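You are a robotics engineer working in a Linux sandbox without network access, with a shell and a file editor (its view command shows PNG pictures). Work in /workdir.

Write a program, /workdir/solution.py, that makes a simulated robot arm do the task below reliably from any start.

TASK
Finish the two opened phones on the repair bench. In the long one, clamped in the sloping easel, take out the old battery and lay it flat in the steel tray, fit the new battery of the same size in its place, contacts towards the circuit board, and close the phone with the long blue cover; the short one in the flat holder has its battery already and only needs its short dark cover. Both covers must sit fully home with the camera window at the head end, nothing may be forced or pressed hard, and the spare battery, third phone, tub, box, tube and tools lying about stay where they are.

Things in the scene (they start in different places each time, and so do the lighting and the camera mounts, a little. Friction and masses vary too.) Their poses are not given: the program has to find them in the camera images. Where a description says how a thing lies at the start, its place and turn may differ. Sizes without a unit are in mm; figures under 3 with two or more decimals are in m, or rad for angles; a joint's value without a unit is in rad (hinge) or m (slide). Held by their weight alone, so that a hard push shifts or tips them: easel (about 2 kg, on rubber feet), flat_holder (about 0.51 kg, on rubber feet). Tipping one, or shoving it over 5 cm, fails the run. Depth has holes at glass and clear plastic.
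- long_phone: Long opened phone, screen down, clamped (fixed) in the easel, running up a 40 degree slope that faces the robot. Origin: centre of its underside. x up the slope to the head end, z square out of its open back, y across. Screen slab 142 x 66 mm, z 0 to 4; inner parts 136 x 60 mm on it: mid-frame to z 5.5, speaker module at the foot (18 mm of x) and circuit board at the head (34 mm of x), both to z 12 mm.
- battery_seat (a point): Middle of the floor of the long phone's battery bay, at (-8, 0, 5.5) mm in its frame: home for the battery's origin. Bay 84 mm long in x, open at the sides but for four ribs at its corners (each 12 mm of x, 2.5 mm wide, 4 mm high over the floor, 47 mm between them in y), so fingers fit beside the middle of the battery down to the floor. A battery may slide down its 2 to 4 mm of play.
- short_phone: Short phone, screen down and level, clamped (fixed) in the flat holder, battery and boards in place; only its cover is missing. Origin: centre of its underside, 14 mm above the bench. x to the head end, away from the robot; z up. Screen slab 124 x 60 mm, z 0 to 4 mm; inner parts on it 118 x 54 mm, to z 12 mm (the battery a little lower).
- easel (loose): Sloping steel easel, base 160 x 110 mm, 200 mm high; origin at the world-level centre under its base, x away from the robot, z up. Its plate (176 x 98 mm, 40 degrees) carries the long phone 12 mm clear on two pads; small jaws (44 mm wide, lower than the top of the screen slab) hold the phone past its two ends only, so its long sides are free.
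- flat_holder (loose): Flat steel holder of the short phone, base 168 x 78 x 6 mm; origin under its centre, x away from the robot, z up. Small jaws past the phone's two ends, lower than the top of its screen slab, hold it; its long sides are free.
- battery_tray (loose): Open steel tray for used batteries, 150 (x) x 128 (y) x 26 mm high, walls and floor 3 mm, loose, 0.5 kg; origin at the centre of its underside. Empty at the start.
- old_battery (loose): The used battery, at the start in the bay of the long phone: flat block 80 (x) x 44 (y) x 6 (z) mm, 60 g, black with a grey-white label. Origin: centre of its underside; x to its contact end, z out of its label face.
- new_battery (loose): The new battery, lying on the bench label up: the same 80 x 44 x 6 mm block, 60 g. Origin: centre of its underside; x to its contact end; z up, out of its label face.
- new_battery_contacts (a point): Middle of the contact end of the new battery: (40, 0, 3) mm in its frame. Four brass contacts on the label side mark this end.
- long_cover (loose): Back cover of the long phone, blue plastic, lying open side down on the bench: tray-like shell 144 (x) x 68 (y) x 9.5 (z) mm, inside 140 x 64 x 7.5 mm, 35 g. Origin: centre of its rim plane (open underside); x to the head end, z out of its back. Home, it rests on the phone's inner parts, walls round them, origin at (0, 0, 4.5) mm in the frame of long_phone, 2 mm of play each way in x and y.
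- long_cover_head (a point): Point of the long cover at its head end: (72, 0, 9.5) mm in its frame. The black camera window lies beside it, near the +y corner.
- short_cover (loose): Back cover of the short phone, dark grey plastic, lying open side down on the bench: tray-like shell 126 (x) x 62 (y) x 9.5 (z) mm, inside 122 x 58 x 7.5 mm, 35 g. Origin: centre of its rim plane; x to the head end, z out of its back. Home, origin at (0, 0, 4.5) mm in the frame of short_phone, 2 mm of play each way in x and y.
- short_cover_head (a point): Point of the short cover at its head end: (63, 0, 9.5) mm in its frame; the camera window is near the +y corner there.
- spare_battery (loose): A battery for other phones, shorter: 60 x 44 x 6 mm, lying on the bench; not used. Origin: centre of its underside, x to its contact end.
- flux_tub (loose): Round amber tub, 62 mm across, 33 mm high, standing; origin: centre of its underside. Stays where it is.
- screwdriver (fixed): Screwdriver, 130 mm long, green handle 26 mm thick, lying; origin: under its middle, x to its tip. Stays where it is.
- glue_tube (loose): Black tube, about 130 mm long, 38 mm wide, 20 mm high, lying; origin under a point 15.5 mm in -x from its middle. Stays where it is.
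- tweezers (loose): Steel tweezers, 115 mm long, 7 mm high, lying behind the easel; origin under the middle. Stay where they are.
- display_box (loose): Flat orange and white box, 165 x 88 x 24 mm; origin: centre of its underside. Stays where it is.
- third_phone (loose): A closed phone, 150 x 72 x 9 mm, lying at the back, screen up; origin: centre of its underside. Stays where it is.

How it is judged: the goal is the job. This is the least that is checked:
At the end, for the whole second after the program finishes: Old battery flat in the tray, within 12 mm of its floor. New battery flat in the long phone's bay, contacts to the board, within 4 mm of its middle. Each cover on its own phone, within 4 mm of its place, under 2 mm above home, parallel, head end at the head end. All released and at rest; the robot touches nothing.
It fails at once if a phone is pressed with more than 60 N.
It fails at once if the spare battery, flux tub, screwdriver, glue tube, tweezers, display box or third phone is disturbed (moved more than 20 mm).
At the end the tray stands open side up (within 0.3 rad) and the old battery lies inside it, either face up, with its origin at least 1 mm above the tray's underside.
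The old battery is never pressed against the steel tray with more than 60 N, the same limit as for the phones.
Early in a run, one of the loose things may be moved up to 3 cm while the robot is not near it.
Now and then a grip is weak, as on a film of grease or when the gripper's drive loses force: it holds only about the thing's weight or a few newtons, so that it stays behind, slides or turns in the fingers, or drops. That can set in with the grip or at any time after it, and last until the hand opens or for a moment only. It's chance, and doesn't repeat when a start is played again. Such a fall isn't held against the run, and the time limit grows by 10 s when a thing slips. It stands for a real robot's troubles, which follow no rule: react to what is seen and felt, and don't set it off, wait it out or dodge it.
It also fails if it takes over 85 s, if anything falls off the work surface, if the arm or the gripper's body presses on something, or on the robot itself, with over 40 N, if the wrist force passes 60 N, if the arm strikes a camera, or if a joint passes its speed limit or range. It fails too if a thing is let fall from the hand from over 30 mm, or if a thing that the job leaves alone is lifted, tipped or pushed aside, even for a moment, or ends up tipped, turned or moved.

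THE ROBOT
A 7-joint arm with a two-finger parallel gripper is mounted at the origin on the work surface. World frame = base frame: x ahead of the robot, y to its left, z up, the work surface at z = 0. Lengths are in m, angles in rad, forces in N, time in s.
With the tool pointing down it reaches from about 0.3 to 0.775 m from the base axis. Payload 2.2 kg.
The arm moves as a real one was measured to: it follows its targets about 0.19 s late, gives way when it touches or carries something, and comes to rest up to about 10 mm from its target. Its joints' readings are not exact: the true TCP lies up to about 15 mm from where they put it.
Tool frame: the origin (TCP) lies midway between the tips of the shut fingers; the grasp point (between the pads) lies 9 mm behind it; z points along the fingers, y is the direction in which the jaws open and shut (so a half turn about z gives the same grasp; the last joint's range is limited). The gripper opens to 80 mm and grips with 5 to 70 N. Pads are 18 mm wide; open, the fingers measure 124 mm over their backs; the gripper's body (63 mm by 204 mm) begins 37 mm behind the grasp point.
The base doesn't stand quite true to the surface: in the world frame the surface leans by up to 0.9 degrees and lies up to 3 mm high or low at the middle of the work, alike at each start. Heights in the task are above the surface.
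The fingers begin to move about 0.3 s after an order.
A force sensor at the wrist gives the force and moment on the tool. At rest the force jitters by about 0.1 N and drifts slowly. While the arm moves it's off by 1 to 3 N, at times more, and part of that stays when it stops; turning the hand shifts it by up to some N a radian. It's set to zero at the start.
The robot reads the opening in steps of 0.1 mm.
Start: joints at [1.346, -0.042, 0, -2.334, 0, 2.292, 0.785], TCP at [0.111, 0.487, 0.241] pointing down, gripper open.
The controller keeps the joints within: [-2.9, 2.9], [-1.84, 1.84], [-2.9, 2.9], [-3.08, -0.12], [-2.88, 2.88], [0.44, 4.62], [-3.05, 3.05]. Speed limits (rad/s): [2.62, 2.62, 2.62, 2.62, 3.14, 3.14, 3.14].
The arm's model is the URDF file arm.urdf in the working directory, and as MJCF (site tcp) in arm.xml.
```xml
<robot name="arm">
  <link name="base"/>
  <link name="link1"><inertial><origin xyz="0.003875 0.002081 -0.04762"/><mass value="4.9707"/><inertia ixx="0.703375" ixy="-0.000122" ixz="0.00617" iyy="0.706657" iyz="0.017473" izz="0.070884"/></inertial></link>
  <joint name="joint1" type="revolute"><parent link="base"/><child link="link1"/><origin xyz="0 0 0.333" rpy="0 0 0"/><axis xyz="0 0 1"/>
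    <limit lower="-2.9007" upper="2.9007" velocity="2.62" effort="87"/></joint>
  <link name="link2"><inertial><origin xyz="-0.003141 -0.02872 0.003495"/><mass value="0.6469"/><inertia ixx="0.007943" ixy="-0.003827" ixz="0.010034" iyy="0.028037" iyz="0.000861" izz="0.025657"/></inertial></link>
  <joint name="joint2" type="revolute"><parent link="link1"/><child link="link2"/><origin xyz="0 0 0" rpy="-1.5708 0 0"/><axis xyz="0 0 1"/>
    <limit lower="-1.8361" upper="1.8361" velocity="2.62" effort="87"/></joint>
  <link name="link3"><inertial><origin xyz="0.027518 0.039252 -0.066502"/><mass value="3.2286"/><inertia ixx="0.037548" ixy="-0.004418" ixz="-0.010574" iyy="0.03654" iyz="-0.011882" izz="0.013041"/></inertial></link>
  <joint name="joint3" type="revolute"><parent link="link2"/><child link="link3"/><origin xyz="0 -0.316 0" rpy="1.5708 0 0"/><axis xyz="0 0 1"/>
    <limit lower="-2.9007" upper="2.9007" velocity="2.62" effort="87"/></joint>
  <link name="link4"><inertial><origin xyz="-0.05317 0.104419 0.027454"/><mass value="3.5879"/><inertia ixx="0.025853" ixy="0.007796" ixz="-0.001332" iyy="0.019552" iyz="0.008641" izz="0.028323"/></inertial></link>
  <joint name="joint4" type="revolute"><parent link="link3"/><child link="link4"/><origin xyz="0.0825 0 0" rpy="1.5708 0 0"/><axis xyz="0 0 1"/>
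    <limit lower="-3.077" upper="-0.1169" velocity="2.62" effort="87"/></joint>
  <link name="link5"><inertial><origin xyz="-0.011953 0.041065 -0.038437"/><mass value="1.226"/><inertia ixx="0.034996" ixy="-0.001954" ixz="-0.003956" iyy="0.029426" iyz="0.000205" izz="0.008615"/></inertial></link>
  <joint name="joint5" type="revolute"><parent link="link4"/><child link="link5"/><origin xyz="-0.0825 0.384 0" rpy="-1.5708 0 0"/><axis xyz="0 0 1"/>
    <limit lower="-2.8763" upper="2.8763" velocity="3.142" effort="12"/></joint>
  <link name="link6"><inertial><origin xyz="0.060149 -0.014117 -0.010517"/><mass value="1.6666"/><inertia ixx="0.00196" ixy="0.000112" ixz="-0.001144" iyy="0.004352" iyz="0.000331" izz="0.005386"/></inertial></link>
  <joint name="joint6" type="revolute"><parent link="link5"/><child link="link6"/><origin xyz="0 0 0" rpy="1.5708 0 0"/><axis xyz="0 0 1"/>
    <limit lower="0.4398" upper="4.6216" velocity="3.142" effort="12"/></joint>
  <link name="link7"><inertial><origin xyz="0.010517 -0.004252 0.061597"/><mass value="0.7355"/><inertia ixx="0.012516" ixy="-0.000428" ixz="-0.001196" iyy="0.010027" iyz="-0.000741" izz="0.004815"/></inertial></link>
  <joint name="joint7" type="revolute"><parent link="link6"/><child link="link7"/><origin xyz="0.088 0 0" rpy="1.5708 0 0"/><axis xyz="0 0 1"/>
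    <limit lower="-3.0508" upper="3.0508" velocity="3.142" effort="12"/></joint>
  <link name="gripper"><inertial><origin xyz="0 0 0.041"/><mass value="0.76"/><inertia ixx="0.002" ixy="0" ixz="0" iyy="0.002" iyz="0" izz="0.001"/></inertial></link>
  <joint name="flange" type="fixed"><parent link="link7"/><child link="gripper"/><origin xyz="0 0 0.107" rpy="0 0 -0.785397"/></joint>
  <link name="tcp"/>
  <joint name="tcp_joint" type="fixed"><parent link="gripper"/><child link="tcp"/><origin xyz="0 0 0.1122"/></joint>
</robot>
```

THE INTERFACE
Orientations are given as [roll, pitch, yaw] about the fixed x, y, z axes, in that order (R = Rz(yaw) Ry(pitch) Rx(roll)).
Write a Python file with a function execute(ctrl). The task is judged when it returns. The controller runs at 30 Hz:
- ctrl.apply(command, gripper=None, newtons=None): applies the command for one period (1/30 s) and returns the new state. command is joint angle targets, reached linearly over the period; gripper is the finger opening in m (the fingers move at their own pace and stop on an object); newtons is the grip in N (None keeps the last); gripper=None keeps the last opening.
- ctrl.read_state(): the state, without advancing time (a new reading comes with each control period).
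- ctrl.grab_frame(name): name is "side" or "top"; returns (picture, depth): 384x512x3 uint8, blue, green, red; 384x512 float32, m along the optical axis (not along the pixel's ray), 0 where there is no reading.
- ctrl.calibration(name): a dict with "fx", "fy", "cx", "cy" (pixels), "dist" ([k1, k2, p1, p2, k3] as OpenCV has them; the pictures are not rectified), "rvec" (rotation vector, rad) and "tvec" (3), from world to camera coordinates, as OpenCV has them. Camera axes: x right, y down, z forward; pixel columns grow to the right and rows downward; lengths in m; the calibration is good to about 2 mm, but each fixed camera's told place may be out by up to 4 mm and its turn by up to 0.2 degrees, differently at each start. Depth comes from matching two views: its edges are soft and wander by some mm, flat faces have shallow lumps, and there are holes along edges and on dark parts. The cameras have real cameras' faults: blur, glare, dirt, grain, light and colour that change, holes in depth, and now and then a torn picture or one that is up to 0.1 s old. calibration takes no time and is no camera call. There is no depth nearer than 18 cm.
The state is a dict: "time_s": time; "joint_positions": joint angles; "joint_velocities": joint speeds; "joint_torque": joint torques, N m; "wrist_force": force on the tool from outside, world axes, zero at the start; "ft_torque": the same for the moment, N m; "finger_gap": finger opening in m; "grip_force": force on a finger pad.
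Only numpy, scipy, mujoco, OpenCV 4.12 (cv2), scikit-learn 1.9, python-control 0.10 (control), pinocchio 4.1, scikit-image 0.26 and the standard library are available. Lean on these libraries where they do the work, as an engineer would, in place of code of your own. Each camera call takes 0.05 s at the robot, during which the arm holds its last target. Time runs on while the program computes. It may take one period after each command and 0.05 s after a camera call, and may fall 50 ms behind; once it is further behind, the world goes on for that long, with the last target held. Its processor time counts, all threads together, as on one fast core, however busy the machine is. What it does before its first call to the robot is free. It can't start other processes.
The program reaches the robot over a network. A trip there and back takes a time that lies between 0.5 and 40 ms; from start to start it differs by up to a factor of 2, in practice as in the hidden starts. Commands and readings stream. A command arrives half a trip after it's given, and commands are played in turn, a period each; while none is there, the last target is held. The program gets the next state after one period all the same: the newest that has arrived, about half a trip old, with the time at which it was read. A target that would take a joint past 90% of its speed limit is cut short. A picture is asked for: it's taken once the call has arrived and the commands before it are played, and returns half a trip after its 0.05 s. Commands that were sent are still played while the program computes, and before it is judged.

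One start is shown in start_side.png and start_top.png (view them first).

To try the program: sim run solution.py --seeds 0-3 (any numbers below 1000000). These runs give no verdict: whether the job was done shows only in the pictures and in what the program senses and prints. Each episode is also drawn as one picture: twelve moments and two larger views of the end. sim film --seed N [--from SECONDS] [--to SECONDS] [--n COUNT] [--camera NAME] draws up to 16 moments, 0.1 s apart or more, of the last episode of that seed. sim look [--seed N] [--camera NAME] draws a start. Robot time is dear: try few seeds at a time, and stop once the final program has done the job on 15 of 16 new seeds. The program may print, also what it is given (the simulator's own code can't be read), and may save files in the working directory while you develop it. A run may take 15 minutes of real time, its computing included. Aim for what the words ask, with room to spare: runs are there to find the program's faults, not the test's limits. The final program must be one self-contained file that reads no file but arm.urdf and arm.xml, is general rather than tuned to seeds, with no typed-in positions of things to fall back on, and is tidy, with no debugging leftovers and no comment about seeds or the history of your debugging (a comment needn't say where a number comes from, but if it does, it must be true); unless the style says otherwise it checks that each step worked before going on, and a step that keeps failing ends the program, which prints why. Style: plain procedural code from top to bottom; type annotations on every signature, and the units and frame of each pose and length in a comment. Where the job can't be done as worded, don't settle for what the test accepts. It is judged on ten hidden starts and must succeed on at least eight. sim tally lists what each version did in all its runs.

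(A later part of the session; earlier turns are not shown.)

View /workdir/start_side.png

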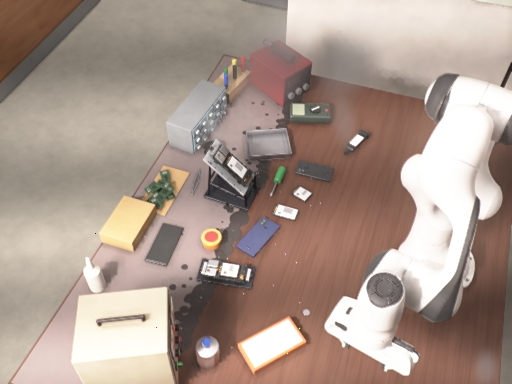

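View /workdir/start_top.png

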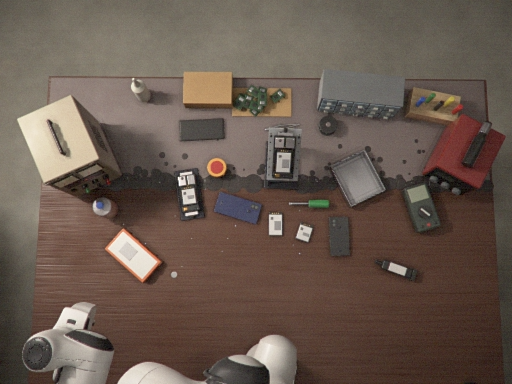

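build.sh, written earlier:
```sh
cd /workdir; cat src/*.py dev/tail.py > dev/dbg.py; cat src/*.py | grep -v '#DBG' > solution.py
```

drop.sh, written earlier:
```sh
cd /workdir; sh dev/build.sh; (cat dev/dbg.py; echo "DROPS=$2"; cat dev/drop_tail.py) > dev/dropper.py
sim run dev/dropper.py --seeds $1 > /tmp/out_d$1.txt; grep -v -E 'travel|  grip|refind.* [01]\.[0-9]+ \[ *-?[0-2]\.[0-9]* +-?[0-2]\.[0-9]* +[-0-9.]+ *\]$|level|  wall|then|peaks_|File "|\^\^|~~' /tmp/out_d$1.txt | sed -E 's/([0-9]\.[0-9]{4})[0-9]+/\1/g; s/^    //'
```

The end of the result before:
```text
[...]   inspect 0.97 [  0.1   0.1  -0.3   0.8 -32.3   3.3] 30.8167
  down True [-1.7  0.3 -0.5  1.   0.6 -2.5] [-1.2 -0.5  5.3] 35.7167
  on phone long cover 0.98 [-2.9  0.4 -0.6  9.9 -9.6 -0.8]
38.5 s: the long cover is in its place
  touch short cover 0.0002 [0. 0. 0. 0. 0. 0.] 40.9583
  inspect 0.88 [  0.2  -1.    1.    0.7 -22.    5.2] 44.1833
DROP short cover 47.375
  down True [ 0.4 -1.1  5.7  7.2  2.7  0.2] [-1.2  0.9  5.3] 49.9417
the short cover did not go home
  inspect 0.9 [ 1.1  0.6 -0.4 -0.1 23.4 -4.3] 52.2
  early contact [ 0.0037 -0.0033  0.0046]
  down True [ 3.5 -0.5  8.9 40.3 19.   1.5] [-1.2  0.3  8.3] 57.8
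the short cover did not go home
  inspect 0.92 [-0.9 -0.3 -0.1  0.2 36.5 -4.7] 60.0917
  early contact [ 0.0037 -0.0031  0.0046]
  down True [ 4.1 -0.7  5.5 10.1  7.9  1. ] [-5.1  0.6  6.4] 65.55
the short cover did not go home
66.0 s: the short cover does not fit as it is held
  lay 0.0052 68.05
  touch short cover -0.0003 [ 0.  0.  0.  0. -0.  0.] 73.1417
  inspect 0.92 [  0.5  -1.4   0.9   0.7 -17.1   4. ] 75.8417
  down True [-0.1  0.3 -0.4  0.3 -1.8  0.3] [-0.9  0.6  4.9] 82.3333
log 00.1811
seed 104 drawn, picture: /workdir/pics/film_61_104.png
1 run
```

```bash
cd /workdir; sim film --seed 101 --from 32 --to 44 --n 16 --camera side; cd dev; python3 -c "
from lg import *
log,F=load('00.41719')
fits([f for f in F if 34<f[0]<45],['seen_on_phone','look'])
"
```

View /workdir/pics/film_60_101.png

View /tmp/a.png

```text
picture: /workdir/pics/part_3_101.png
```

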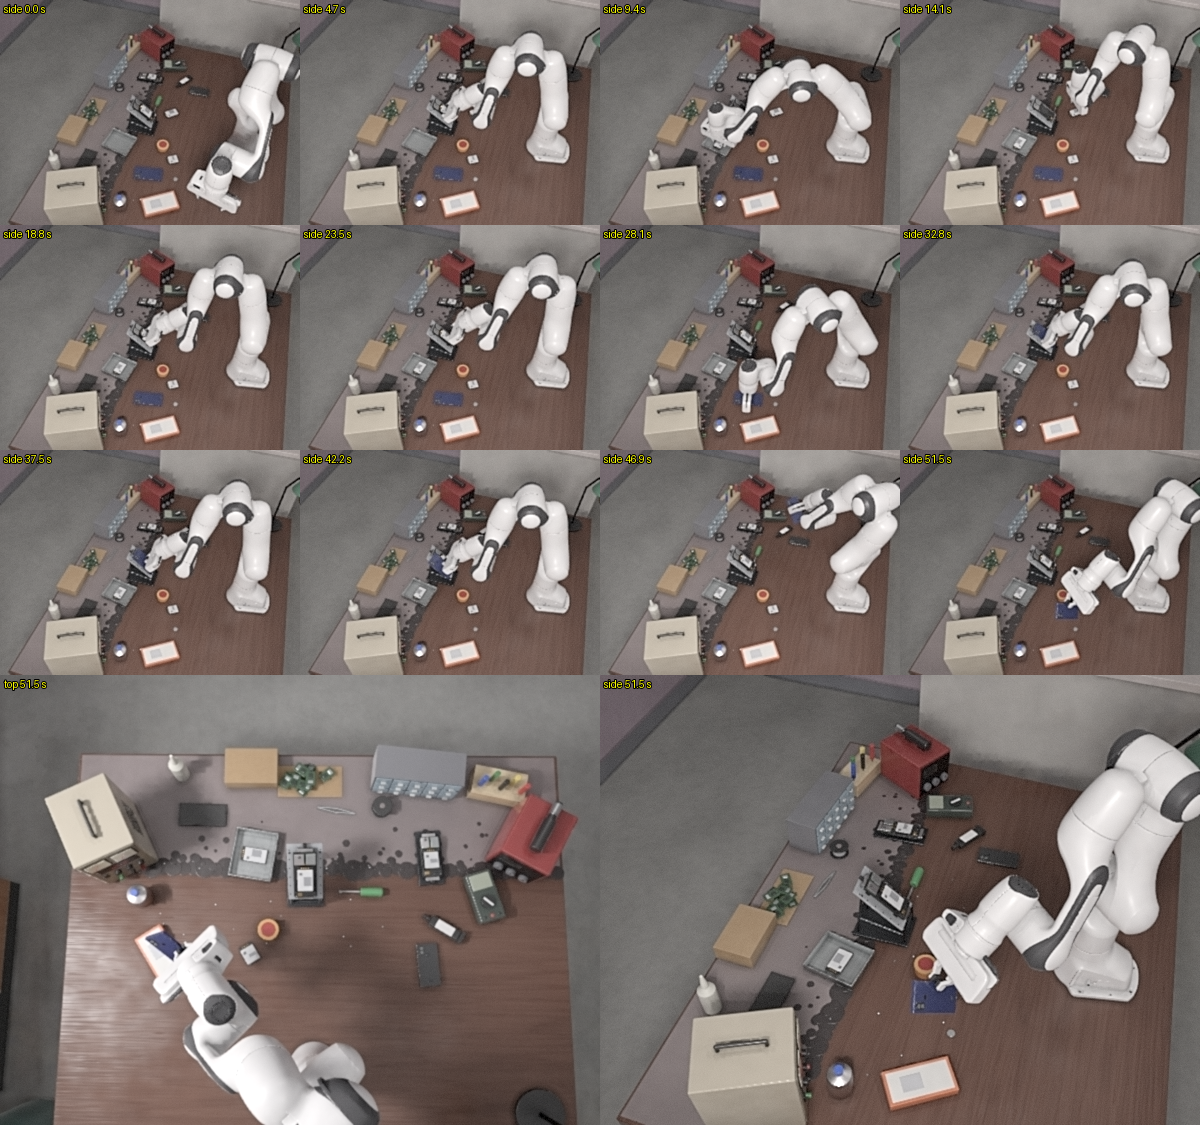

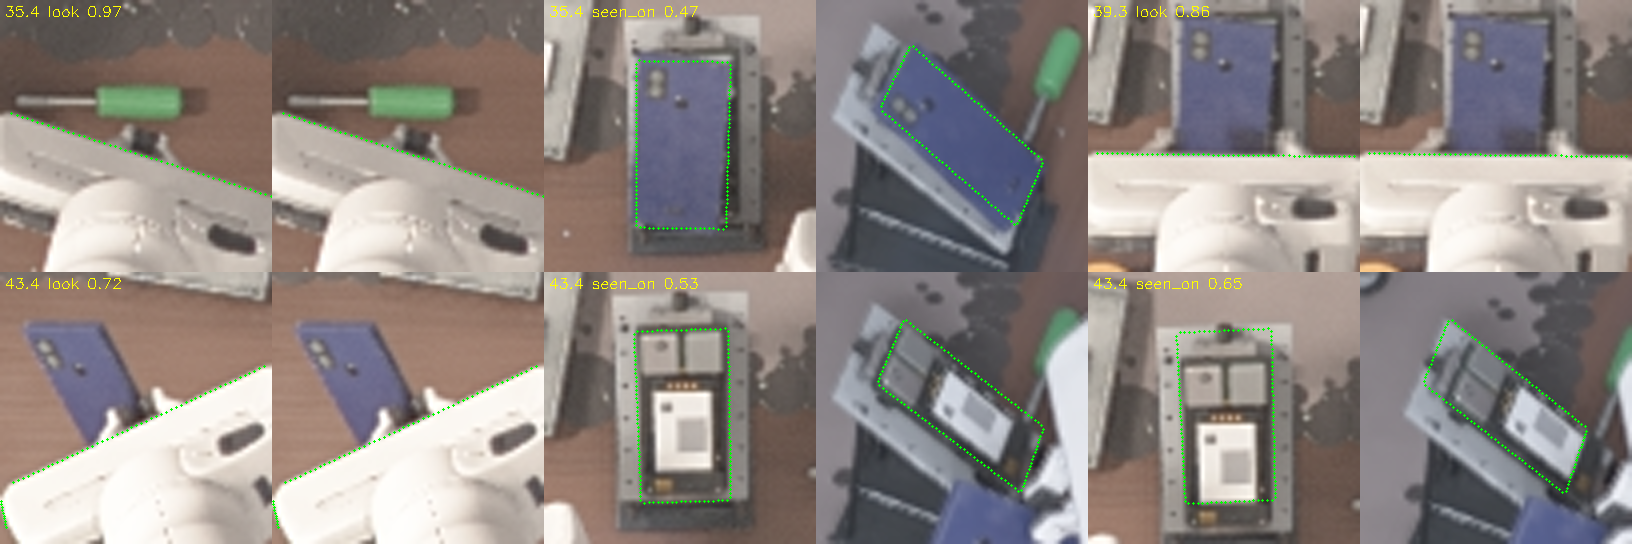

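```bash
cd /workdir && cat > /tmp/e10.py <<'E'
import sys,re; sys.path.insert(0,'dev')
from ed import *
f='src/g_hand.py'
cut(f,'def seat(',None,'''def find_walls(arm: Arm, home: Array, deeper: float) -> Array | None:
    """Centre the held part's first corner in its play by touch; None if a wall was not felt.

    The corner is lowered past the walls that it must go between, deeper (m) than usual, and slid back
    to each wall in turn. Returns where it then is (m from its place, home's frame).
    """
    part, up = arm.part, home[:3, 2]
    corner = np.array(part.start) - [0, 0, deeper]
    touched = lower(arm, seating_pose(arm, home, corner, 1), up, 0.004, 0.0, 0.02) is not None
    if touched or contact_force(arm) @ up > TOUCH / 2:
        corner[2] = corner_now(arm, home)[2] + 0.001
        print('  early contact',corner_now(arm,home).round(4))#DBG
        glide(arm, seating_pose(arm, home, corner, 1), 0.02, np.inf)
    settle(arm)
    felt = True
    for axis in (0, 1):
        side = np.sign(part.start[axis])
        corner[axis] = -side * WALL_SEARCH
        felt &= glide(arm, seating_pose(arm, home, corner, 1), 0.013, WALL_TOUCH, side * home[:3, axis])
        wait(arm, 3 * PERIOD)
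        corner[axis] = corner_now(arm, home)[axis] + part.back_off[axis]
        print('  wall',axis,felt,(corner*1e3).round(1),(corner_now(arm,home)*1e3).round(1),(contact_force(arm)@home[:3,:3]).round(1),arm.state['time_s'])#DBG
        glide(arm, seating_pose(arm, home, corner, 1), 0.025, np.inf)
    return corner if felt else None


def let_down(arm: Arm, home: Array, corner: Array) -> bool:
    """Level the held part and lower it, its first corner at this x and y (m, home's frame); True if it felt home."""
    up = home[:3, 2]
    level, past = (seating_pose(arm, home, np.r_[corner[:2], z], 0) for z in (0.0025, -0.009))
    touched = glide(arm, level, 0.02, 2 * TOUCH, up) or glide(arm, past, 0.014, 1.6 * TOUCH, up)
    print('  down',touched,(twist_between(home,hand_pose(arm)@arm.held)*1e3).round(1),(contact_force(arm)@home[:3,:3]).round(1),arm.state['time_s'])#DBG
    return touched and twist_between(home, hand_pose(arm) @ arm.held)[2] < SEATED


def take_to_phone(arm: Arm, scene: Scene) -> None:
    """Carry the held part to its phone, fit it by touch and let go."""
    part = arm.part
    home = home_of(scene, part)
    up = home[:3, 2]
    for deeper in (0.0, 0.0015):
        if part.stand is HOLDER:
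            travel(arm, scene, showing_pose(arm, scene, home))
            inspect_grip(arm, scene)
        hover_over(arm, scene, seating_pose(arm, home, np.array(part.start), 1), up)
        if part.stand is EASEL:
            inspect_grip(arm, scene)
        check_grip(arm)
        corner = find_walls(arm, home, deeper)
        check_grip(arm)
        if corner is not None:
            seated = let_down(arm, home, corner)
            let_go(arm, scene, home)
            if not seated:
                raise Setback(f"the {part.name} was not felt to go home")
            return
        print(f"the {part.name} did not meet the walls")
        draw_back(arm, up)
        check_grip(arm)
    raise Setback(f"the {part.name} does not fit as it is held")


def coax_home(arm: Arm, scene: Scene, part: Part) -> None:
    """Feel the height of a part that lies loose on its phone; if it stands proud, slide it until it drops in.

    The fingertips rest on it lightly and go a little too far, so that the walls set its place.
    """
    home, heights = home_of(scene, part), grown(obstacles(scene), 0.009)
    up, offset = home[:3, 2], twist_between(home, scene.things[part.name][1])[:2]
    hands = (home @ shift(*offset, part.shape.size[2] * MM) @ turn(z=angle) for angle in (0, np.pi / 2, -np.pi / 2))
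    hand = next((hand for hand in hands
                 if headroom(heights, transform(hand, PALM)) > 0 and solve_joints(arm, hand) is not None), None)
    if hand is None:
        raise Failure(f"there is no room for the hand over the {part.name}")
    proud = 0.6 * SEATED if part.shape is BATTERY else SEATED
    arm.opening = NARROW
    hover_over(arm, scene, hand, up)
    height = lower(arm, hand, up, 0.012, 0.004, 0.018)
    print('  feel',height,(offset*1e3).round(1),arm.state['time_s'])#DBG
    if height is not None and height > proud:
        press = shift(*(height - PRESS) * up)
        glide(arm, press @ hand, 0.02, np.inf)
        hand = shift(*home[:3, :2] @ (-offset - 0.003 * np.sign(offset))) @ hand
        glide(arm, press @ hand, 0.02, BUMP)
        wait(arm, LAG * PERIOD)
        glide(arm, shift(*(height + 0.002) * up) @ hand, 0.03, np.inf)
        settle(arm)
        height = lower(arm, hand, up, height + 0.002, 0.004, 0.018)
        print('  feel',height,arm.state['time_s'])#DBG
    draw_back(arm, up)
    if height is None or height > proud:
        raise Setback(f"the {part.name} is not felt to be home")


''')
sub(f,"WALL_SEARCH =","PRESS = 0.0025       # how far past first touch the springy arm is sent, to slide a part with its tips (m)\nWALL_SEARCH =")
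sub(f,"shift(z=height - 0.0025) @ hand","shift(z=height - PRESS) @ hand")
sub(f,"    on_floor = on_bench(pose) or shape is BATTERY\n","")
sub(f,'''    if up[2] < 0.9:
        look(arm, scene)
        if part is OLD_BATTERY:
            check_easel(scene)
    height = lower(arm, hand, up, 0.005, 0.009 if on_floor else 0.0, 0.018)''','''    if not on_bench(pose):
        look(arm, scene)
        check_easel(scene)
    height = lower(arm, hand, up, 0.005, 0.009, 0.018)''')
sub(f,"if (height is None and on_floor) or (height or 0) > 0.0045:","if height is None or height > 0.0045:")
sub(f,"    if on_floor:\n        learn_height","    learn_height")
sub(f,'''    del scene.things[part.name]
    if on_bench(pose):
        scene.heights[covered_by(shape, pose, 6)] = 0
''','''    if abs(arm.state["finger_gap"] - shape.size[1] * MM) > 0.004:
        let_go(arm, scene, pose)
        raise Setback(f"the fingers did not close squarely on the {part.name}")
    del scene.things[part.name]
''')
sub(f,'''    check_grip(arm)
    if on_bench(pose):
        move = way_out''','''    if on_bench(pose):
        scene.heights[covered_by(shape, pose, 6)] = 0
        move = way_out''')
f='src/z_main.py'
cut(f,'# How far from home','def find_again','''SEEN_HOME = np.array([0.0065, 0.004, 0.0035, 0.08, 0.08, 0.05])   # how far off the pictures may put a part (twist)


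def seen_on_phone(scene: Scene, part: Part, seat: Array) -> Array | None:
    """Pose of a part lying at or near the pose seat, or None if it is not seen there."""
    views, edges = scene.views, part.shape.edges
    pose, _, found = fit_edges(views, edges, seat, np.array([0.002, 0.002, 0.001, 0.01, 0.02, 0.015]))
    askew, _, found_askew = fit_edges(views, edges, seat, np.array([0.012, 0.006, 0.004, 0.1, 0.06, 0.06]))
    print('  on phone',part.name,round(found,2),(twist_between(seat,pose)*1e3).round(1),round(found_askew,2),(twist_between(seat,askew)*1e3).round(1))#DBG
    if found_askew > found + 0.15:
        pose, found = askew, found_askew
    if part.shape is BATTERY:
        return pose if found > 0.65 else None
    return pose if found > 0.45 and window_contrast(views, part.shape, pose) > WINDOW_SEEN else None


def is_home(scene: Scene, part: Part) -> bool:
    """Whether the newest pictures show the part where it belongs."""
    home = home_of(scene, part)
    if part is OLD_BATTERY:
        inside = footprint(home, (-50, 50), (-40, 40))
        return any(search(scene, shape, inside)[0] is not None for shape in (BATTERY_ON_STEEL, BATTERY_BACK))
    pose = seen_on_phone(scene, part, home)
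    return pose is not None and bool((np.abs(twist_between(home, pose)) < SEEN_HOME).all())


''')
cut(f,'    stand, seat_pose =','        if pose is None and part is OLD','''    seat = home_of(scene, NEW_BATTERY if part is OLD_BATTERY else part)
    scene.things.pop(part.name, None)
    for _ in range(2):
        shape, pose = part.shape, seen_on_phone(scene, part, seat)
        if pose is None:
            pose, _ = search(scene, shape, unclaimed(scene, part.name))
        else:
            pose = seat @ from_twist(twist_between(seat, pose) * [1, 1, 0, 0, 0, 1])
''')
sub(f,'''    if part.shape is not BATTERY and not on_bench(scene.things[part.name][1]) and feels_home(arm, scene, part):
''','''    if part is not OLD_BATTERY and not on_bench(scene.things[part.name][1]):
        coax_home(arm, scene, part)
''')
sub(f,"is_home(scene, part, FELT_SLACK)","is_home(scene, part)")
sub(f,'''        # Pictures can show that a battery is home; a cover must be felt to go home.
        if part.shape is BATTERY and is_home(scene, part, UNFELT_SLACK):
''','''        if part is OLD_BATTERY and is_home(scene, part):
''')
sub(f,'''    names = {thing.name for part in parts for thing in (part, part.stand)}''','''    names = {thing.name for part in parts for thing in (part, part.stand)}''')
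E
python3 /tmp/e10.py; sh dev/build.sh; awk 'length>120{print FNR": "$0}' solution.py; sed -n '/^def pick/,/^def lay_down/p' solution.py
cat > dev/drop_tail.py <<'E'

_servo=servo; _t={}
def servo(arm,sp):
    p=arm.part
    if p is not None and p.name in DROPS and sys._getframe(2).f_code.co_name=='find_walls':
        n=_t[p.name]=_t.get(p.name,0)+1
        if n==DROPS[p.name]:
            print('DROP',p.name,arm.state['time_s']); arm.opening=p.shape.size[1]*MM+0.002
            for _ in range(15): _servo(arm,arm.setpoints[0])
            arm.part=None; arm.opening=p.opening; draw_back(arm,hand_pose(arm)[:3,2]); raise Setback('test drop')
    _servo(arm,sp)
import sys
E
sh dev/drop.sh 101 "{'new battery':3,'long cover':10,'short cover':3}"
```

```text
def pick(arm: Arm, scene: Scene, part: Part) -> bool:
    """Grip a part where it lies and lift it clear; False if there was no room for a grip that suits its home."""
    shape, pose = scene.things[part.name]
    up = pose[:3, 2]
    grips = fitting_grips(scene, part)
    hand = plan_grip(arm, scene, part, pose, grips) if on_bench(pose) else pose @ grips[0]
    makeshift = hand is None
    if makeshift:
        hand = plan_grip(arm, scene, part, pose, square_grips(part))
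    if hand is None:
        slide_free(arm, scene, part)
        raise Setback(f"the {part.name} had to be slid clear of its neighbours")
    arm.opening = part.opening
    hover_over(arm, scene, hand, up)
    if not on_bench(pose):
        look(arm, scene)
        check_easel(scene)
    height = lower(arm, hand, up, 0.005, 0.009, 0.018)
    if height is None or height > 0.0045:
        draw_back(arm, up)
        raise Setback(f"the fingertips did not come down beside the {part.name}")
    learn_height(arm, -height, up)
    close_fingers(arm, shift(*0.0008 * up) @ hand_pose(arm))
    arm.part, arm.held = part, shift(z=-0.0008) @ inverse(hand) @ pose
    if abs(arm.state["finger_gap"] - shape.size[1] * MM) > 0.004:
        let_go(arm, scene, pose)
        raise Setback(f"the fingers did not close squarely on the {part.name}")
    del scene.things[part.name]
    if on_bench(pose):
        scene.heights[covered_by(shape, pose, 6)] = 0
        move = way_out(arm, scene)
        if move.any():
            glide(arm, shift(*move + 0.001 * up) @ aimed_pose(arm), 0.06, BUMP)
    draw_back(arm, up)
    check_grip(arm)
    return not makeshift


def lay_down(arm: Arm, scene: Scene, place: Array, slack: float = 0.025) -> None:
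seed 101: ran (78.31 s, 3.31 s of it while the program computed)
  peaks (forces smoothed over 0.04 s; joint_speed as a share of its limit): {'wrist_N': 9.61, 'joint_speed': 0.65}
  printed:
  easel 0.91 [ 0.5 -0.2  6.6]
  touch old battery 9.4667e-05 [ 0. -0.  0. -0. -0.  0.] 4.9667
  inspect 0.98 [-1.7  0.4  0.1 -0.4 -9.4  1.2] 6.4667
  lay 0.0012 9.7083
12.6 s: the old battery is in its place
  refind new battery 0.4 [-0.1  3.  -0.6] 1.0 [-28.9   3.2   1.2]
  touch new battery 0.0012 [ 0.  0.  0. -0.  0.  0.] 15.175
  inspect 0.96 [ -0.5   0.3   0.2  -0.7 -10.2   0.5] 18.2083
DROP new battery 19.4083
20.4 s: test drop
  on phone new battery 1.0 [ -2.2   2.8   1.2   5.1 -20.6   4.2] 1.0 [ -2.    3.2   1.7  35.8 -39.4  13.9]
  feel 0.0031 [-2.2  2.8] 24.3833
  feel -0.0003 26.5833
28.5 s: the new battery is in its place
  touch long cover 0.0006 [ 0. -0.  0. -0.  0. -0.] 31.2667
  inspect 0.99 [  0.2  -0.    0.6   0.8 -30.1   0.1] 34.3333
DROP long cover 35.7667
36.8 s: test drop
  on phone long cover 0.9 [ -2.8   3.7   2.4 -24.1 -15.8  -3.1] 0.99 [ -2.9   3.5   3.1 -90.6 -12.1  -0. ]
  feel 0.0047 [-2.8  3.7] 40.575
  feel -0.0009 42.9417
44.9 s: the long cover is in its place
  touch short cover 0.0004 [ 0. -0.  0.  0. -0.  0.] 47.2333
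48.4 s: the short cover slipped out of the fingers
  on phone short cover 0.42 [  0.5   7.5  -2.2  -2.2  -7.5 -17.8] 0.51 [ -9.    9.4  -2.2 -42.7 -14.3 -39. ]
  touch short cover 0.0002 [ 0.  0.  0. -0.  0.  0.] 52.525
  inspect 0.85 [  0.5  -0.9   0.6   0.7 -23.5   2.4] 55.2583
DROP short cover 58.2167
59.2 s: test drop
  refind flat holder 0.35 [ -1.    2.9 -16.7] 0.0 None
  on phone short cover 0.54 [ 0.6 -6.2  1.3  0.8  1.5 12.2] 0.62 [ 1.000e-01 -6.100e+00  5.100e+00  1.205e+02 -1.320e+01  4.470e+01]
  feel 0.0079 [ 0.6 -6.2] 64.2333
  feel 0.0045 66.5667
67.1 s: the short cover is not felt to be home
  refind flat holder 0.35 [-1.1  7.  -2.6] 0.0 None
  on phone short cover 0.57 [  0.6  -1.4   0.3 -10.9 -23.2  -1.3] 0.62 [   1.2   -2.1    0.  -108.9  -52.3    5.9]
  feel 0.0043 [ 0.6 -1.4] 72.1
  feel 0.0004 74.2333
76.8 s: the short cover is in its place
log 00.4171
seed 101 drawn, picture: /workdir/pics/film_62_101.png
1 run
```

```bash
cd /workdir; sed -n '/^# -* handling/,$p' solution.py; python3 - <<'E'
import ast,re
s=open('solution.py').read(); t=ast.parse(s)
for n in t.body:
    names=[n.name] if isinstance(n,(ast.FunctionDef,ast.ClassDef)) else [x.id for tg in getattr(n,'targets',[]) for x in ast.walk(tg) if isinstance(x,ast.Name)] if isinstance(n,ast.Assign) else [a.asname or a.name for a in n.names] if isinstance(n,(ast.Import,ast.ImportFrom)) else []
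    for m in names:
        if len(re.findall(r'\b'+m+r'\b',s))<2: print('unused',m)
for n in ast.walk(t):
    if isinstance(n,ast.FunctionDef):
        if n.returns is None or any(a.annotation is None for a in n.args.args): print('anno',n.name)
        L=[x.id for x in ast.walk(n) if isinstance(x,ast.Name) and isinstance(x.ctx,ast.Load)]
        for x in [x.id for x in ast.walk(n) if isinstance(x,ast.Name) and isinstance(x.ctx,ast.Store)]+[a.arg for a in n.args.args]:
            if x not in L and x!='_': print('unused local',n.name,x)
E
```

```text
# ------------------------------------------------------------------------------------------ handling

TOUCH = 3.0          # force that counts as meeting a surface (N)
WALL_TOUCH = 1.1     # the same sideways, under what slides the flat holder (N)
BUMP = 12.0          # force that stops a move through free space (N)
PRESS = 0.0025       # how far past first touch the springy arm is sent, to slide a part with its tips (m)
WALL_SEARCH = 0.013  # how far past home a part is slid in search of a wall (m)
SEATED = 0.0025      # felt height above home under which a part is taken to be fully in (m)


def check_grip(arm: Arm) -> None:
    """Setback if the fingers have closed on nothing."""
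    if arm.state["finger_gap"] < arm.part.shape.size[1] * MM - 0.004:
        name, arm.part = arm.part.name, None
        raise Setback(f"the {name} slipped out of the fingers")


def close_fingers(arm: Arm, rise: Array) -> None:
    """Shut the fingers, first rising to the hand pose rise, and then giving way to what they meet."""
    arm.opening = 0.0
    glide(arm, rise, 0.02, np.inf)
    gaps = []
    while len(gaps) < 45 and not (len(gaps) > 5 and np.ptp(gaps[-4:]) < 0.0003 and arm.state["grip_force"] > 1):
        if np.linalg.norm(contact_force(arm)) > 2 * TOUCH:
            stay_put(arm)
        wait(arm, PERIOD)
        gaps.append(arm.state["finger_gap"])
    stay_put(arm)


def let_go(arm: Arm, scene: Scene, place: Array) -> None:
    """Open the fingers, note that the part was left at the pose place, and draw back."""
    part, arm.part = arm.part, None
    scene.things[part.name] = (part.shape, place)
    arm.opening = min(max(part.opening, arm.state["finger_gap"] + 0.01), 0.08)
    for _ in range(40):
        wait(arm, PERIOD)
        if arm.state["finger_gap"] > arm.opening - 0.002:
            break
    else:
        raise Failure("the fingers do not open")
    draw_back(arm, place[:3, 2])


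def draw_back(arm: Arm, up: Array) -> None:
    """Move the hand off along up (unit vector, bench frame), stopping if it catches."""
    if glide(arm, shift(*HOVER * up) @ aimed_pose(arm), 0.13, 2 * BUMP, -up):
        raise Setback("the hand caught on something as it drew back")


def lower(arm: Arm, goal: Array, up: Array, short: float, past: float, speed: float) -> float | None:
    """Bring the hand down against up (unit vector, bench frame) to a pose, feeling for the last part of the way.

    It slows to speed (m/s) when short (m) of the pose and gives up when past (m) it. Returns how far
    above the pose (m) it met something, or None.
    """
    if not glide(arm, shift(*short * up) @ goal, 0.1, 2 * TOUCH, up):
        if not glide(arm, shift(*-past * up) @ goal, speed, TOUCH, up):
            return None
    return float((hand_pose(arm) - goal)[:3, 3] @ up)


def hover_over(arm: Arm, scene: Scene, hand: Array, up: Array) -> None:
    """Travel to HOVER short of a hand pose, along up (unit vector, bench frame)."""
    joints = solve_joints(arm, hand)
    travel(arm, scene, None if joints is None else follow(arm, joints, HOVER * up, 1.0))


def check_easel(scene: Scene) -> None:
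    """Setback if the easel's head end, with the hand hovering over it, is not where it was."""
    last = scene.things[EASEL.name][1]
    pose, _, found = fit_edges(scene.views[:1], EASEL.edges, last, ON_BENCH / 2)
    if found < 0.45 or np.abs(twist_between(last, pose)[:2]).max() > 0.003:
        raise Setback("the easel is not seen where it was")


def slide_free(arm: Arm, scene: Scene, part: Part) -> None:
    """Rest the fingertips on a hemmed-in part and slide it to where it can be gripped."""
    shape, pose = scene.things[part.name]
    hand, move = plan_slide(arm, scene, part, pose)
    up = pose[:3, 2]
    arm.opening = NARROW
    hover_over(arm, scene, hand, up)
    height = lower(arm, hand, up, 0.005, 0.005, 0.015)
    if height is not None and height < 0.004:
        pressed = shift(z=height - PRESS) @ hand
        glide(arm, pressed, 0.02, np.inf)
        glide(arm, shift(*move) @ pressed, 0.08, 2 * BUMP)
        wait(arm, LAG * PERIOD)
        scene.things[part.name] = (shape, shift(*(hand_pose(arm) - hand)[:2, 3]) @ pose)
        scene.heights[covered_by(shape, pose, 6)] = 0
    draw_back(arm, up)


def pick(arm: Arm, scene: Scene, part: Part) -> bool:
    """Grip a part where it lies and lift it clear; False if there was no room for a grip that suits its home."""
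    shape, pose = scene.things[part.name]
    up = pose[:3, 2]
    grips = fitting_grips(scene, part)
    hand = plan_grip(arm, scene, part, pose, grips) if on_bench(pose) else pose @ grips[0]
    makeshift = hand is None
    if makeshift:
        hand = plan_grip(arm, scene, part, pose, square_grips(part))
    if hand is None:
        slide_free(arm, scene, part)
        raise Setback(f"the {part.name} had to be slid clear of its neighbours")
    arm.opening = part.opening
    hover_over(arm, scene, hand, up)
    if not on_bench(pose):
        look(arm, scene)
        check_easel(scene)
    height = lower(arm, hand, up, 0.005, 0.009, 0.018)
    if height is None or height > 0.0045:
        draw_back(arm, up)
        raise Setback(f"the fingertips did not come down beside the {part.name}")
    learn_height(arm, -height, up)
    close_fingers(arm, shift(*0.0008 * up) @ hand_pose(arm))
    arm.part, arm.held = part, shift(z=-0.0008) @ inverse(hand) @ pose
    if abs(arm.state["finger_gap"] - shape.size[1] * MM) > 0.004:
        let_go(arm, scene, pose)
        raise Setback(f"the fingers did not close squarely on the {part.name}")
    del scene.things[part.name]
    if on_bench(pose):
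        scene.heights[covered_by(shape, pose, 6)] = 0
        move = way_out(arm, scene)
        if move.any():
            glide(arm, shift(*move + 0.001 * up) @ aimed_pose(arm), 0.06, BUMP)
    draw_back(arm, up)
    check_grip(arm)
    return not makeshift


def lay_down(arm: Arm, scene: Scene, place: Array, slack: float = 0.025) -> None:
    """Lay the held part on a level surface at the pose place; it must touch down within slack (m) of that."""
    hand, up = place @ inverse(arm.held), place[:3, 2]
    hover_over(arm, scene, hand, up)
    check_grip(arm)
    height = lower(arm, hand, up, 0.006, 0.01, 0.02)
    check_grip(arm)
    if height is None or height > slack:
        draw_back(arm, up)
        raise Setback(f"the {arm.part.name} did not come to rest where it should")
    let_go(arm, scene, place)


def inspect_grip(arm: Arm, scene: Scene) -> None:
    """Measure how the part sits in the leaning hand; Setback if it cannot be fitted like that."""
    look(arm, scene)
    check_grip(arm)
    part, hand = arm.part, hand_pose(arm)
    pads = shift(inverse(arm.held)[0, 3], 0, 0.005)   # the place gripped, part's frame
    guess, edges = hand @ arm.held @ pads, moved_edges(inverse(pads), part.shape.edges)
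    turned, _, found_turned = fit_edges(scene.views, edges, guess, np.array([0.01, 0.0015, 0.001, 0.005, 0.1, 0.012]))
    slid = guess @ shift(twist_between(guess, turned)[0])
    pose, _, found = fit_edges(scene.views, edges, slid, np.array([0.003, 0.0008, HELD, HELD, HELD, 0.007]))
    # The pictures tell a turn between the pads poorly: believe it only if it explains them clearly better.
    if found_turned > found + 0.18 or found < 0.5:
        pose, found = turned, found_turned
    if found < 0.5:
        raise Setback(f"the {part.name} is not seen where it should be in the hand")
    slip = np.abs(twist_between(guess, pose))
    arm.held = inverse(hand) @ pose @ inverse(pads)
    off_centre = slip[0] > 0.006 and abs(inverse(arm.held)[0, 3]) > part.off_centre + 0.004
    if off_centre or slip[4] > (0.1 if part.shape is BATTERY else 0.3):
        raise Setback(f"the {part.name} has slipped in the fingers")


def take_to_tray(arm: Arm, scene: Scene) -> None:
    """Lay the held battery flat in the middle of the tray."""
    if hand_pose(arm)[2, 2] < 0.9:
        inspect_grip(arm, scene)
        refind(scene, TRAY.name)
    home = home_of(scene, arm.part)
    heights = grown(obstacles(scene, TRAY.name), 0.015)
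    bearing = np.arctan2(home[1, 3], home[0, 3])
    angles = np.arange(8) * np.pi / 4
    for angle in angles[np.argsort(-np.cos(yaw_of(home) + angles - bearing))]:
        place = home @ turn(z=angle)
        hand = place @ inverse(arm.held)
        if headroom(heights, transform(hand, PALM)) > 0.005 and solve_joints(arm, hand) is not None:
            return lay_down(arm, scene, place, 0.009)
    raise Failure("there is no room for the hand over the tray")


def seating_pose(arm: Arm, home: Array, corner: Array, share: float) -> Array:
    """Hand pose that tilts the held part and puts its first corner this far (m, home's frame) from its place."""
    return home @ tilted(arm.part, corner, share) @ inverse(arm.held)


def corner_now(arm: Arm, home: Array) -> Array:
    """Where the held part's first corner is (m from its place at home, in home's frame)."""
    corner = np.r_[arm.part.corner, 0]
    return transform(inverse(home) @ hand_pose(arm) @ arm.held, corner) - corner


def find_walls(arm: Arm, home: Array, deeper: float) -> Array | None:
    """Centre the held part's first corner in its play by touch; None if a wall was not felt.

    The corner is lowered past the walls that it must go between, deeper (m) than usual, and slid back
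    to each wall in turn. Returns where it then is (m from its place, home's frame).
    """
    part, up = arm.part, home[:3, 2]
    corner = np.array(part.start) - [0, 0, deeper]
    touched = lower(arm, seating_pose(arm, home, corner, 1), up, 0.004, 0.0, 0.02) is not None
    if touched or contact_force(arm) @ up > TOUCH / 2:
        corner[2] = corner_now(arm, home)[2] + 0.001
        glide(arm, seating_pose(arm, home, corner, 1), 0.02, np.inf)
    settle(arm)
    felt = True
    for axis in (0, 1):
        side = np.sign(part.start[axis])
        corner[axis] = -side * WALL_SEARCH
        felt &= glide(arm, seating_pose(arm, home, corner, 1), 0.013, WALL_TOUCH, side * home[:3, axis])
        wait(arm, 3 * PERIOD)
        corner[axis] = corner_now(arm, home)[axis] + part.back_off[axis]
        glide(arm, seating_pose(arm, home, corner, 1), 0.025, np.inf)
    return corner if felt else None


def let_down(arm: Arm, home: Array, corner: Array) -> bool:
    """Level the held part and lower it, its first corner at this x and y (m, home's frame); True if it felt home."""
    up = home[:3, 2]
    level, past = (seating_pose(arm, home, np.r_[corner[:2], z], 0) for z in (0.0025, -0.009))
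    touched = glide(arm, level, 0.02, 2 * TOUCH, up) or glide(arm, past, 0.014, 1.6 * TOUCH, up)
    return touched and twist_between(home, hand_pose(arm) @ arm.held)[2] < SEATED


def take_to_phone(arm: Arm, scene: Scene) -> None:
    """Carry the held part to its phone, fit it by touch and let go."""
    part = arm.part
    home = home_of(scene, part)
    up = home[:3, 2]
    for deeper in (0.0, 0.0015):
        if part.stand is HOLDER:
            travel(arm, scene, showing_pose(arm, scene, home))
            inspect_grip(arm, scene)
        hover_over(arm, scene, seating_pose(arm, home, np.array(part.start), 1), up)
        if part.stand is EASEL:
            inspect_grip(arm, scene)
        check_grip(arm)
        corner = find_walls(arm, home, deeper)
        check_grip(arm)
        if corner is not None:
            seated = let_down(arm, home, corner)
            let_go(arm, scene, home)
            if not seated:
                raise Setback(f"the {part.name} was not felt to go home")
            return
        print(f"the {part.name} did not meet the walls")
        draw_back(arm, up)
        check_grip(arm)
    raise Setback(f"the {part.name} does not fit as it is held")


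def coax_home(arm: Arm, scene: Scene, part: Part) -> None:
    """Feel the height of a part that lies loose on its phone; if it stands proud, slide it until it drops in.

    The fingertips rest on it lightly and go a little too far, so that the walls set its place.
    """
    home, heights = home_of(scene, part), grown(obstacles(scene), 0.009)
    up, offset = home[:3, 2], twist_between(home, scene.things[part.name][1])[:2]
    hands = (home @ shift(*offset, part.shape.size[2] * MM) @ turn(z=angle) for angle in (0, np.pi / 2, -np.pi / 2))
    hand = next((hand for hand in hands
                 if headroom(heights, transform(hand, PALM)) > 0 and solve_joints(arm, hand) is not None), None)
    if hand is None:
        raise Failure(f"there is no room for the hand over the {part.name}")
    proud = 0.6 * SEATED if part.shape is BATTERY else SEATED
    arm.opening = NARROW
    hover_over(arm, scene, hand, up)
    height = lower(arm, hand, up, 0.012, 0.004, 0.018)
    if height is not None and height > proud:
        press = shift(*(height - PRESS) * up)
        glide(arm, press @ hand, 0.02, np.inf)
        hand = shift(*home[:3, :2] @ (-offset - 0.003 * np.sign(offset))) @ hand
        glide(arm, press @ hand, 0.02, BUMP)
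        wait(arm, LAG * PERIOD)
        glide(arm, shift(*(height + 0.002) * up) @ hand, 0.03, np.inf)
        settle(arm)
        height = lower(arm, hand, up, height + 0.002, 0.004, 0.018)
    draw_back(arm, up)
    if height is None or height > proud:
        raise Setback(f"the {part.name} is not felt to be home")


# ------------------------------------------------------------------------------------------- the job

TRIES = 5
SEEN_HOME = np.array([0.0065, 0.004, 0.0035, 0.08, 0.08, 0.05])   # how far off the pictures may put a part (twist)


def seen_on_phone(scene: Scene, part: Part, seat: Array) -> Array | None:
    """Pose of a part lying at or near the pose seat, or None if it is not seen there."""
    views, edges = scene.views, part.shape.edges
    pose, _, found = fit_edges(views, edges, seat, np.array([0.002, 0.002, 0.001, 0.01, 0.02, 0.015]))
    askew, _, found_askew = fit_edges(views, edges, seat, np.array([0.012, 0.006, 0.004, 0.1, 0.06, 0.06]))
    if found_askew > found + 0.15:
        pose, found = askew, found_askew
    if part.shape is BATTERY:
        return pose if found > 0.65 else None
    return pose if found > 0.45 and window_contrast(views, part.shape, pose) > WINDOW_SEEN else None


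def is_home(scene: Scene, part: Part) -> bool:
    """Whether the newest pictures show the part where it belongs."""
    home = home_of(scene, part)
    if part is OLD_BATTERY:
        inside = footprint(home, (-50, 50), (-40, 40))
        return any(search(scene, shape, inside)[0] is not None for shape in (BATTERY_ON_STEEL, BATTERY_BACK))
    pose = seen_on_phone(scene, part, home)
    return pose is not None and bool((np.abs(twist_between(home, pose)) < SEEN_HOME).all())


def find_again(arm: Arm, scene: Scene, part: Part) -> None:
    """Find a part that is not where it was, on its phone or anywhere on the bench, looking from both sides."""
    seat = home_of(scene, NEW_BATTERY if part is OLD_BATTERY else part)
    scene.things.pop(part.name, None)
    for _ in range(2):
        shape, pose = part.shape, seen_on_phone(scene, part, seat)
        if pose is None:
            pose, _ = search(scene, shape, unclaimed(scene, part.name))
        else:
            pose = seat @ from_twist(twist_between(seat, pose) * [1, 1, 0, 0, 0, 1])
        if pose is None and part is OLD_BATTERY:
            shape, pose = BATTERY_BACK, search(scene, BATTERY_BACK, unclaimed(scene, part.name))[0]
        if pose is not None:
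            scene.things[part.name] = (shape, pose)
            return
        other_side = -0.8 * np.sign(hand_pose(arm)[1, 3])
        travel(arm, scene, solve_joints(arm, leaning_pose(other_side, 0.47, 0.26)))
        look(arm, scene)
    raise Failure(f"the {part.name} is lost, or lies face down or where it cannot be gripped")


def things_for(scene: Scene, parts: tuple[Part, ...]) -> dict[str, tuple[Shape, Array]]:
    """The known things that must be seen to deal with these parts."""
    names = {thing.name for part in parts for thing in (part, part.stand)}
    return {name: thing for name, thing in scene.things.items() if name in names}


def renew(arm: Arm, scene: Scene, parts: tuple[Part, ...]) -> None:
    """Renew the poses of the parts and their stands from the newest pictures; the first part must be found."""
    seen = [name for name, (_, pose) in things_for(scene, parts).items() if on_bench(pose) and refind(scene, name)]
    if parts[0].name not in seen:
        find_again(arm, scene, parts[0])


def attempt(arm: Arm, scene: Scene, parts: tuple[Part, ...]) -> None:
    """Try once to move the first of the parts to its place and see it there; Setback if that goes wrong."""
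    part = parts[0]
    if part is not OLD_BATTERY and not on_bench(scene.things[part.name][1]):
        coax_home(arm, scene, part)
        return stand_back(arm, scene, things_for(scene, parts[:2]))
    if not pick(arm, scene, part):
        lay_down(arm, scene, free_place(arm, scene))
        if not pick(arm, scene, part):
            raise Setback(f"there is no room for the grip that the {part.name} needs")
    if part is OLD_BATTERY:
        take_to_tray(arm, scene)
    else:
        take_to_phone(arm, scene)
    stand_back(arm, scene, things_for(scene, parts[:2]))
    if not is_home(scene, part):
        raise Setback(f"the {part.name} is not seen in its place")


def bring_home(arm: Arm, scene: Scene, parts: tuple[Part, ...]) -> None:
    """Move the first of the parts to its place, trying again after a setback; the next is kept in view."""
    part = parts[0]
    for _ in range(TRIES):
        try:
            return attempt(arm, scene, parts)
        except Setback as setback:
            print(f"{arm.state['time_s']:.1f} s: {setback}")
        if arm.part is not None:
            with suppress(Setback):
                lay_down(arm, scene, free_place(arm, scene))
        if arm.part is not None:
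            raise Failure(f"the {part.name} could not be laid down again")
        stand_back(arm, scene, things_for(scene, parts[:2]))
        if part is OLD_BATTERY and is_home(scene, part):
            return
        renew(arm, scene, parts)
    raise Failure(f"the {part.name} is still not in its place after {TRIES} tries")


def execute(ctrl: Any) -> None:
    """Do the job; if it cannot be finished, print why."""
    arm = open_arm(ctrl, mujoco.MjModel.from_xml_path("arm.xml"))
    try:
        scene = first_survey(arm)
        for index, part in enumerate(PARTS):
            if index:
                renew(arm, scene, PARTS[index:])
            bring_home(arm, scene, PARTS[index:])
            print(f"{arm.state['time_s']:.1f} s: the {part.name} is in its place")
    except (Failure, Setback) as failure:
        stay_put(arm)
        wait(arm, 0.2)
        print(f"stopped: {failure}")
unused execute
```

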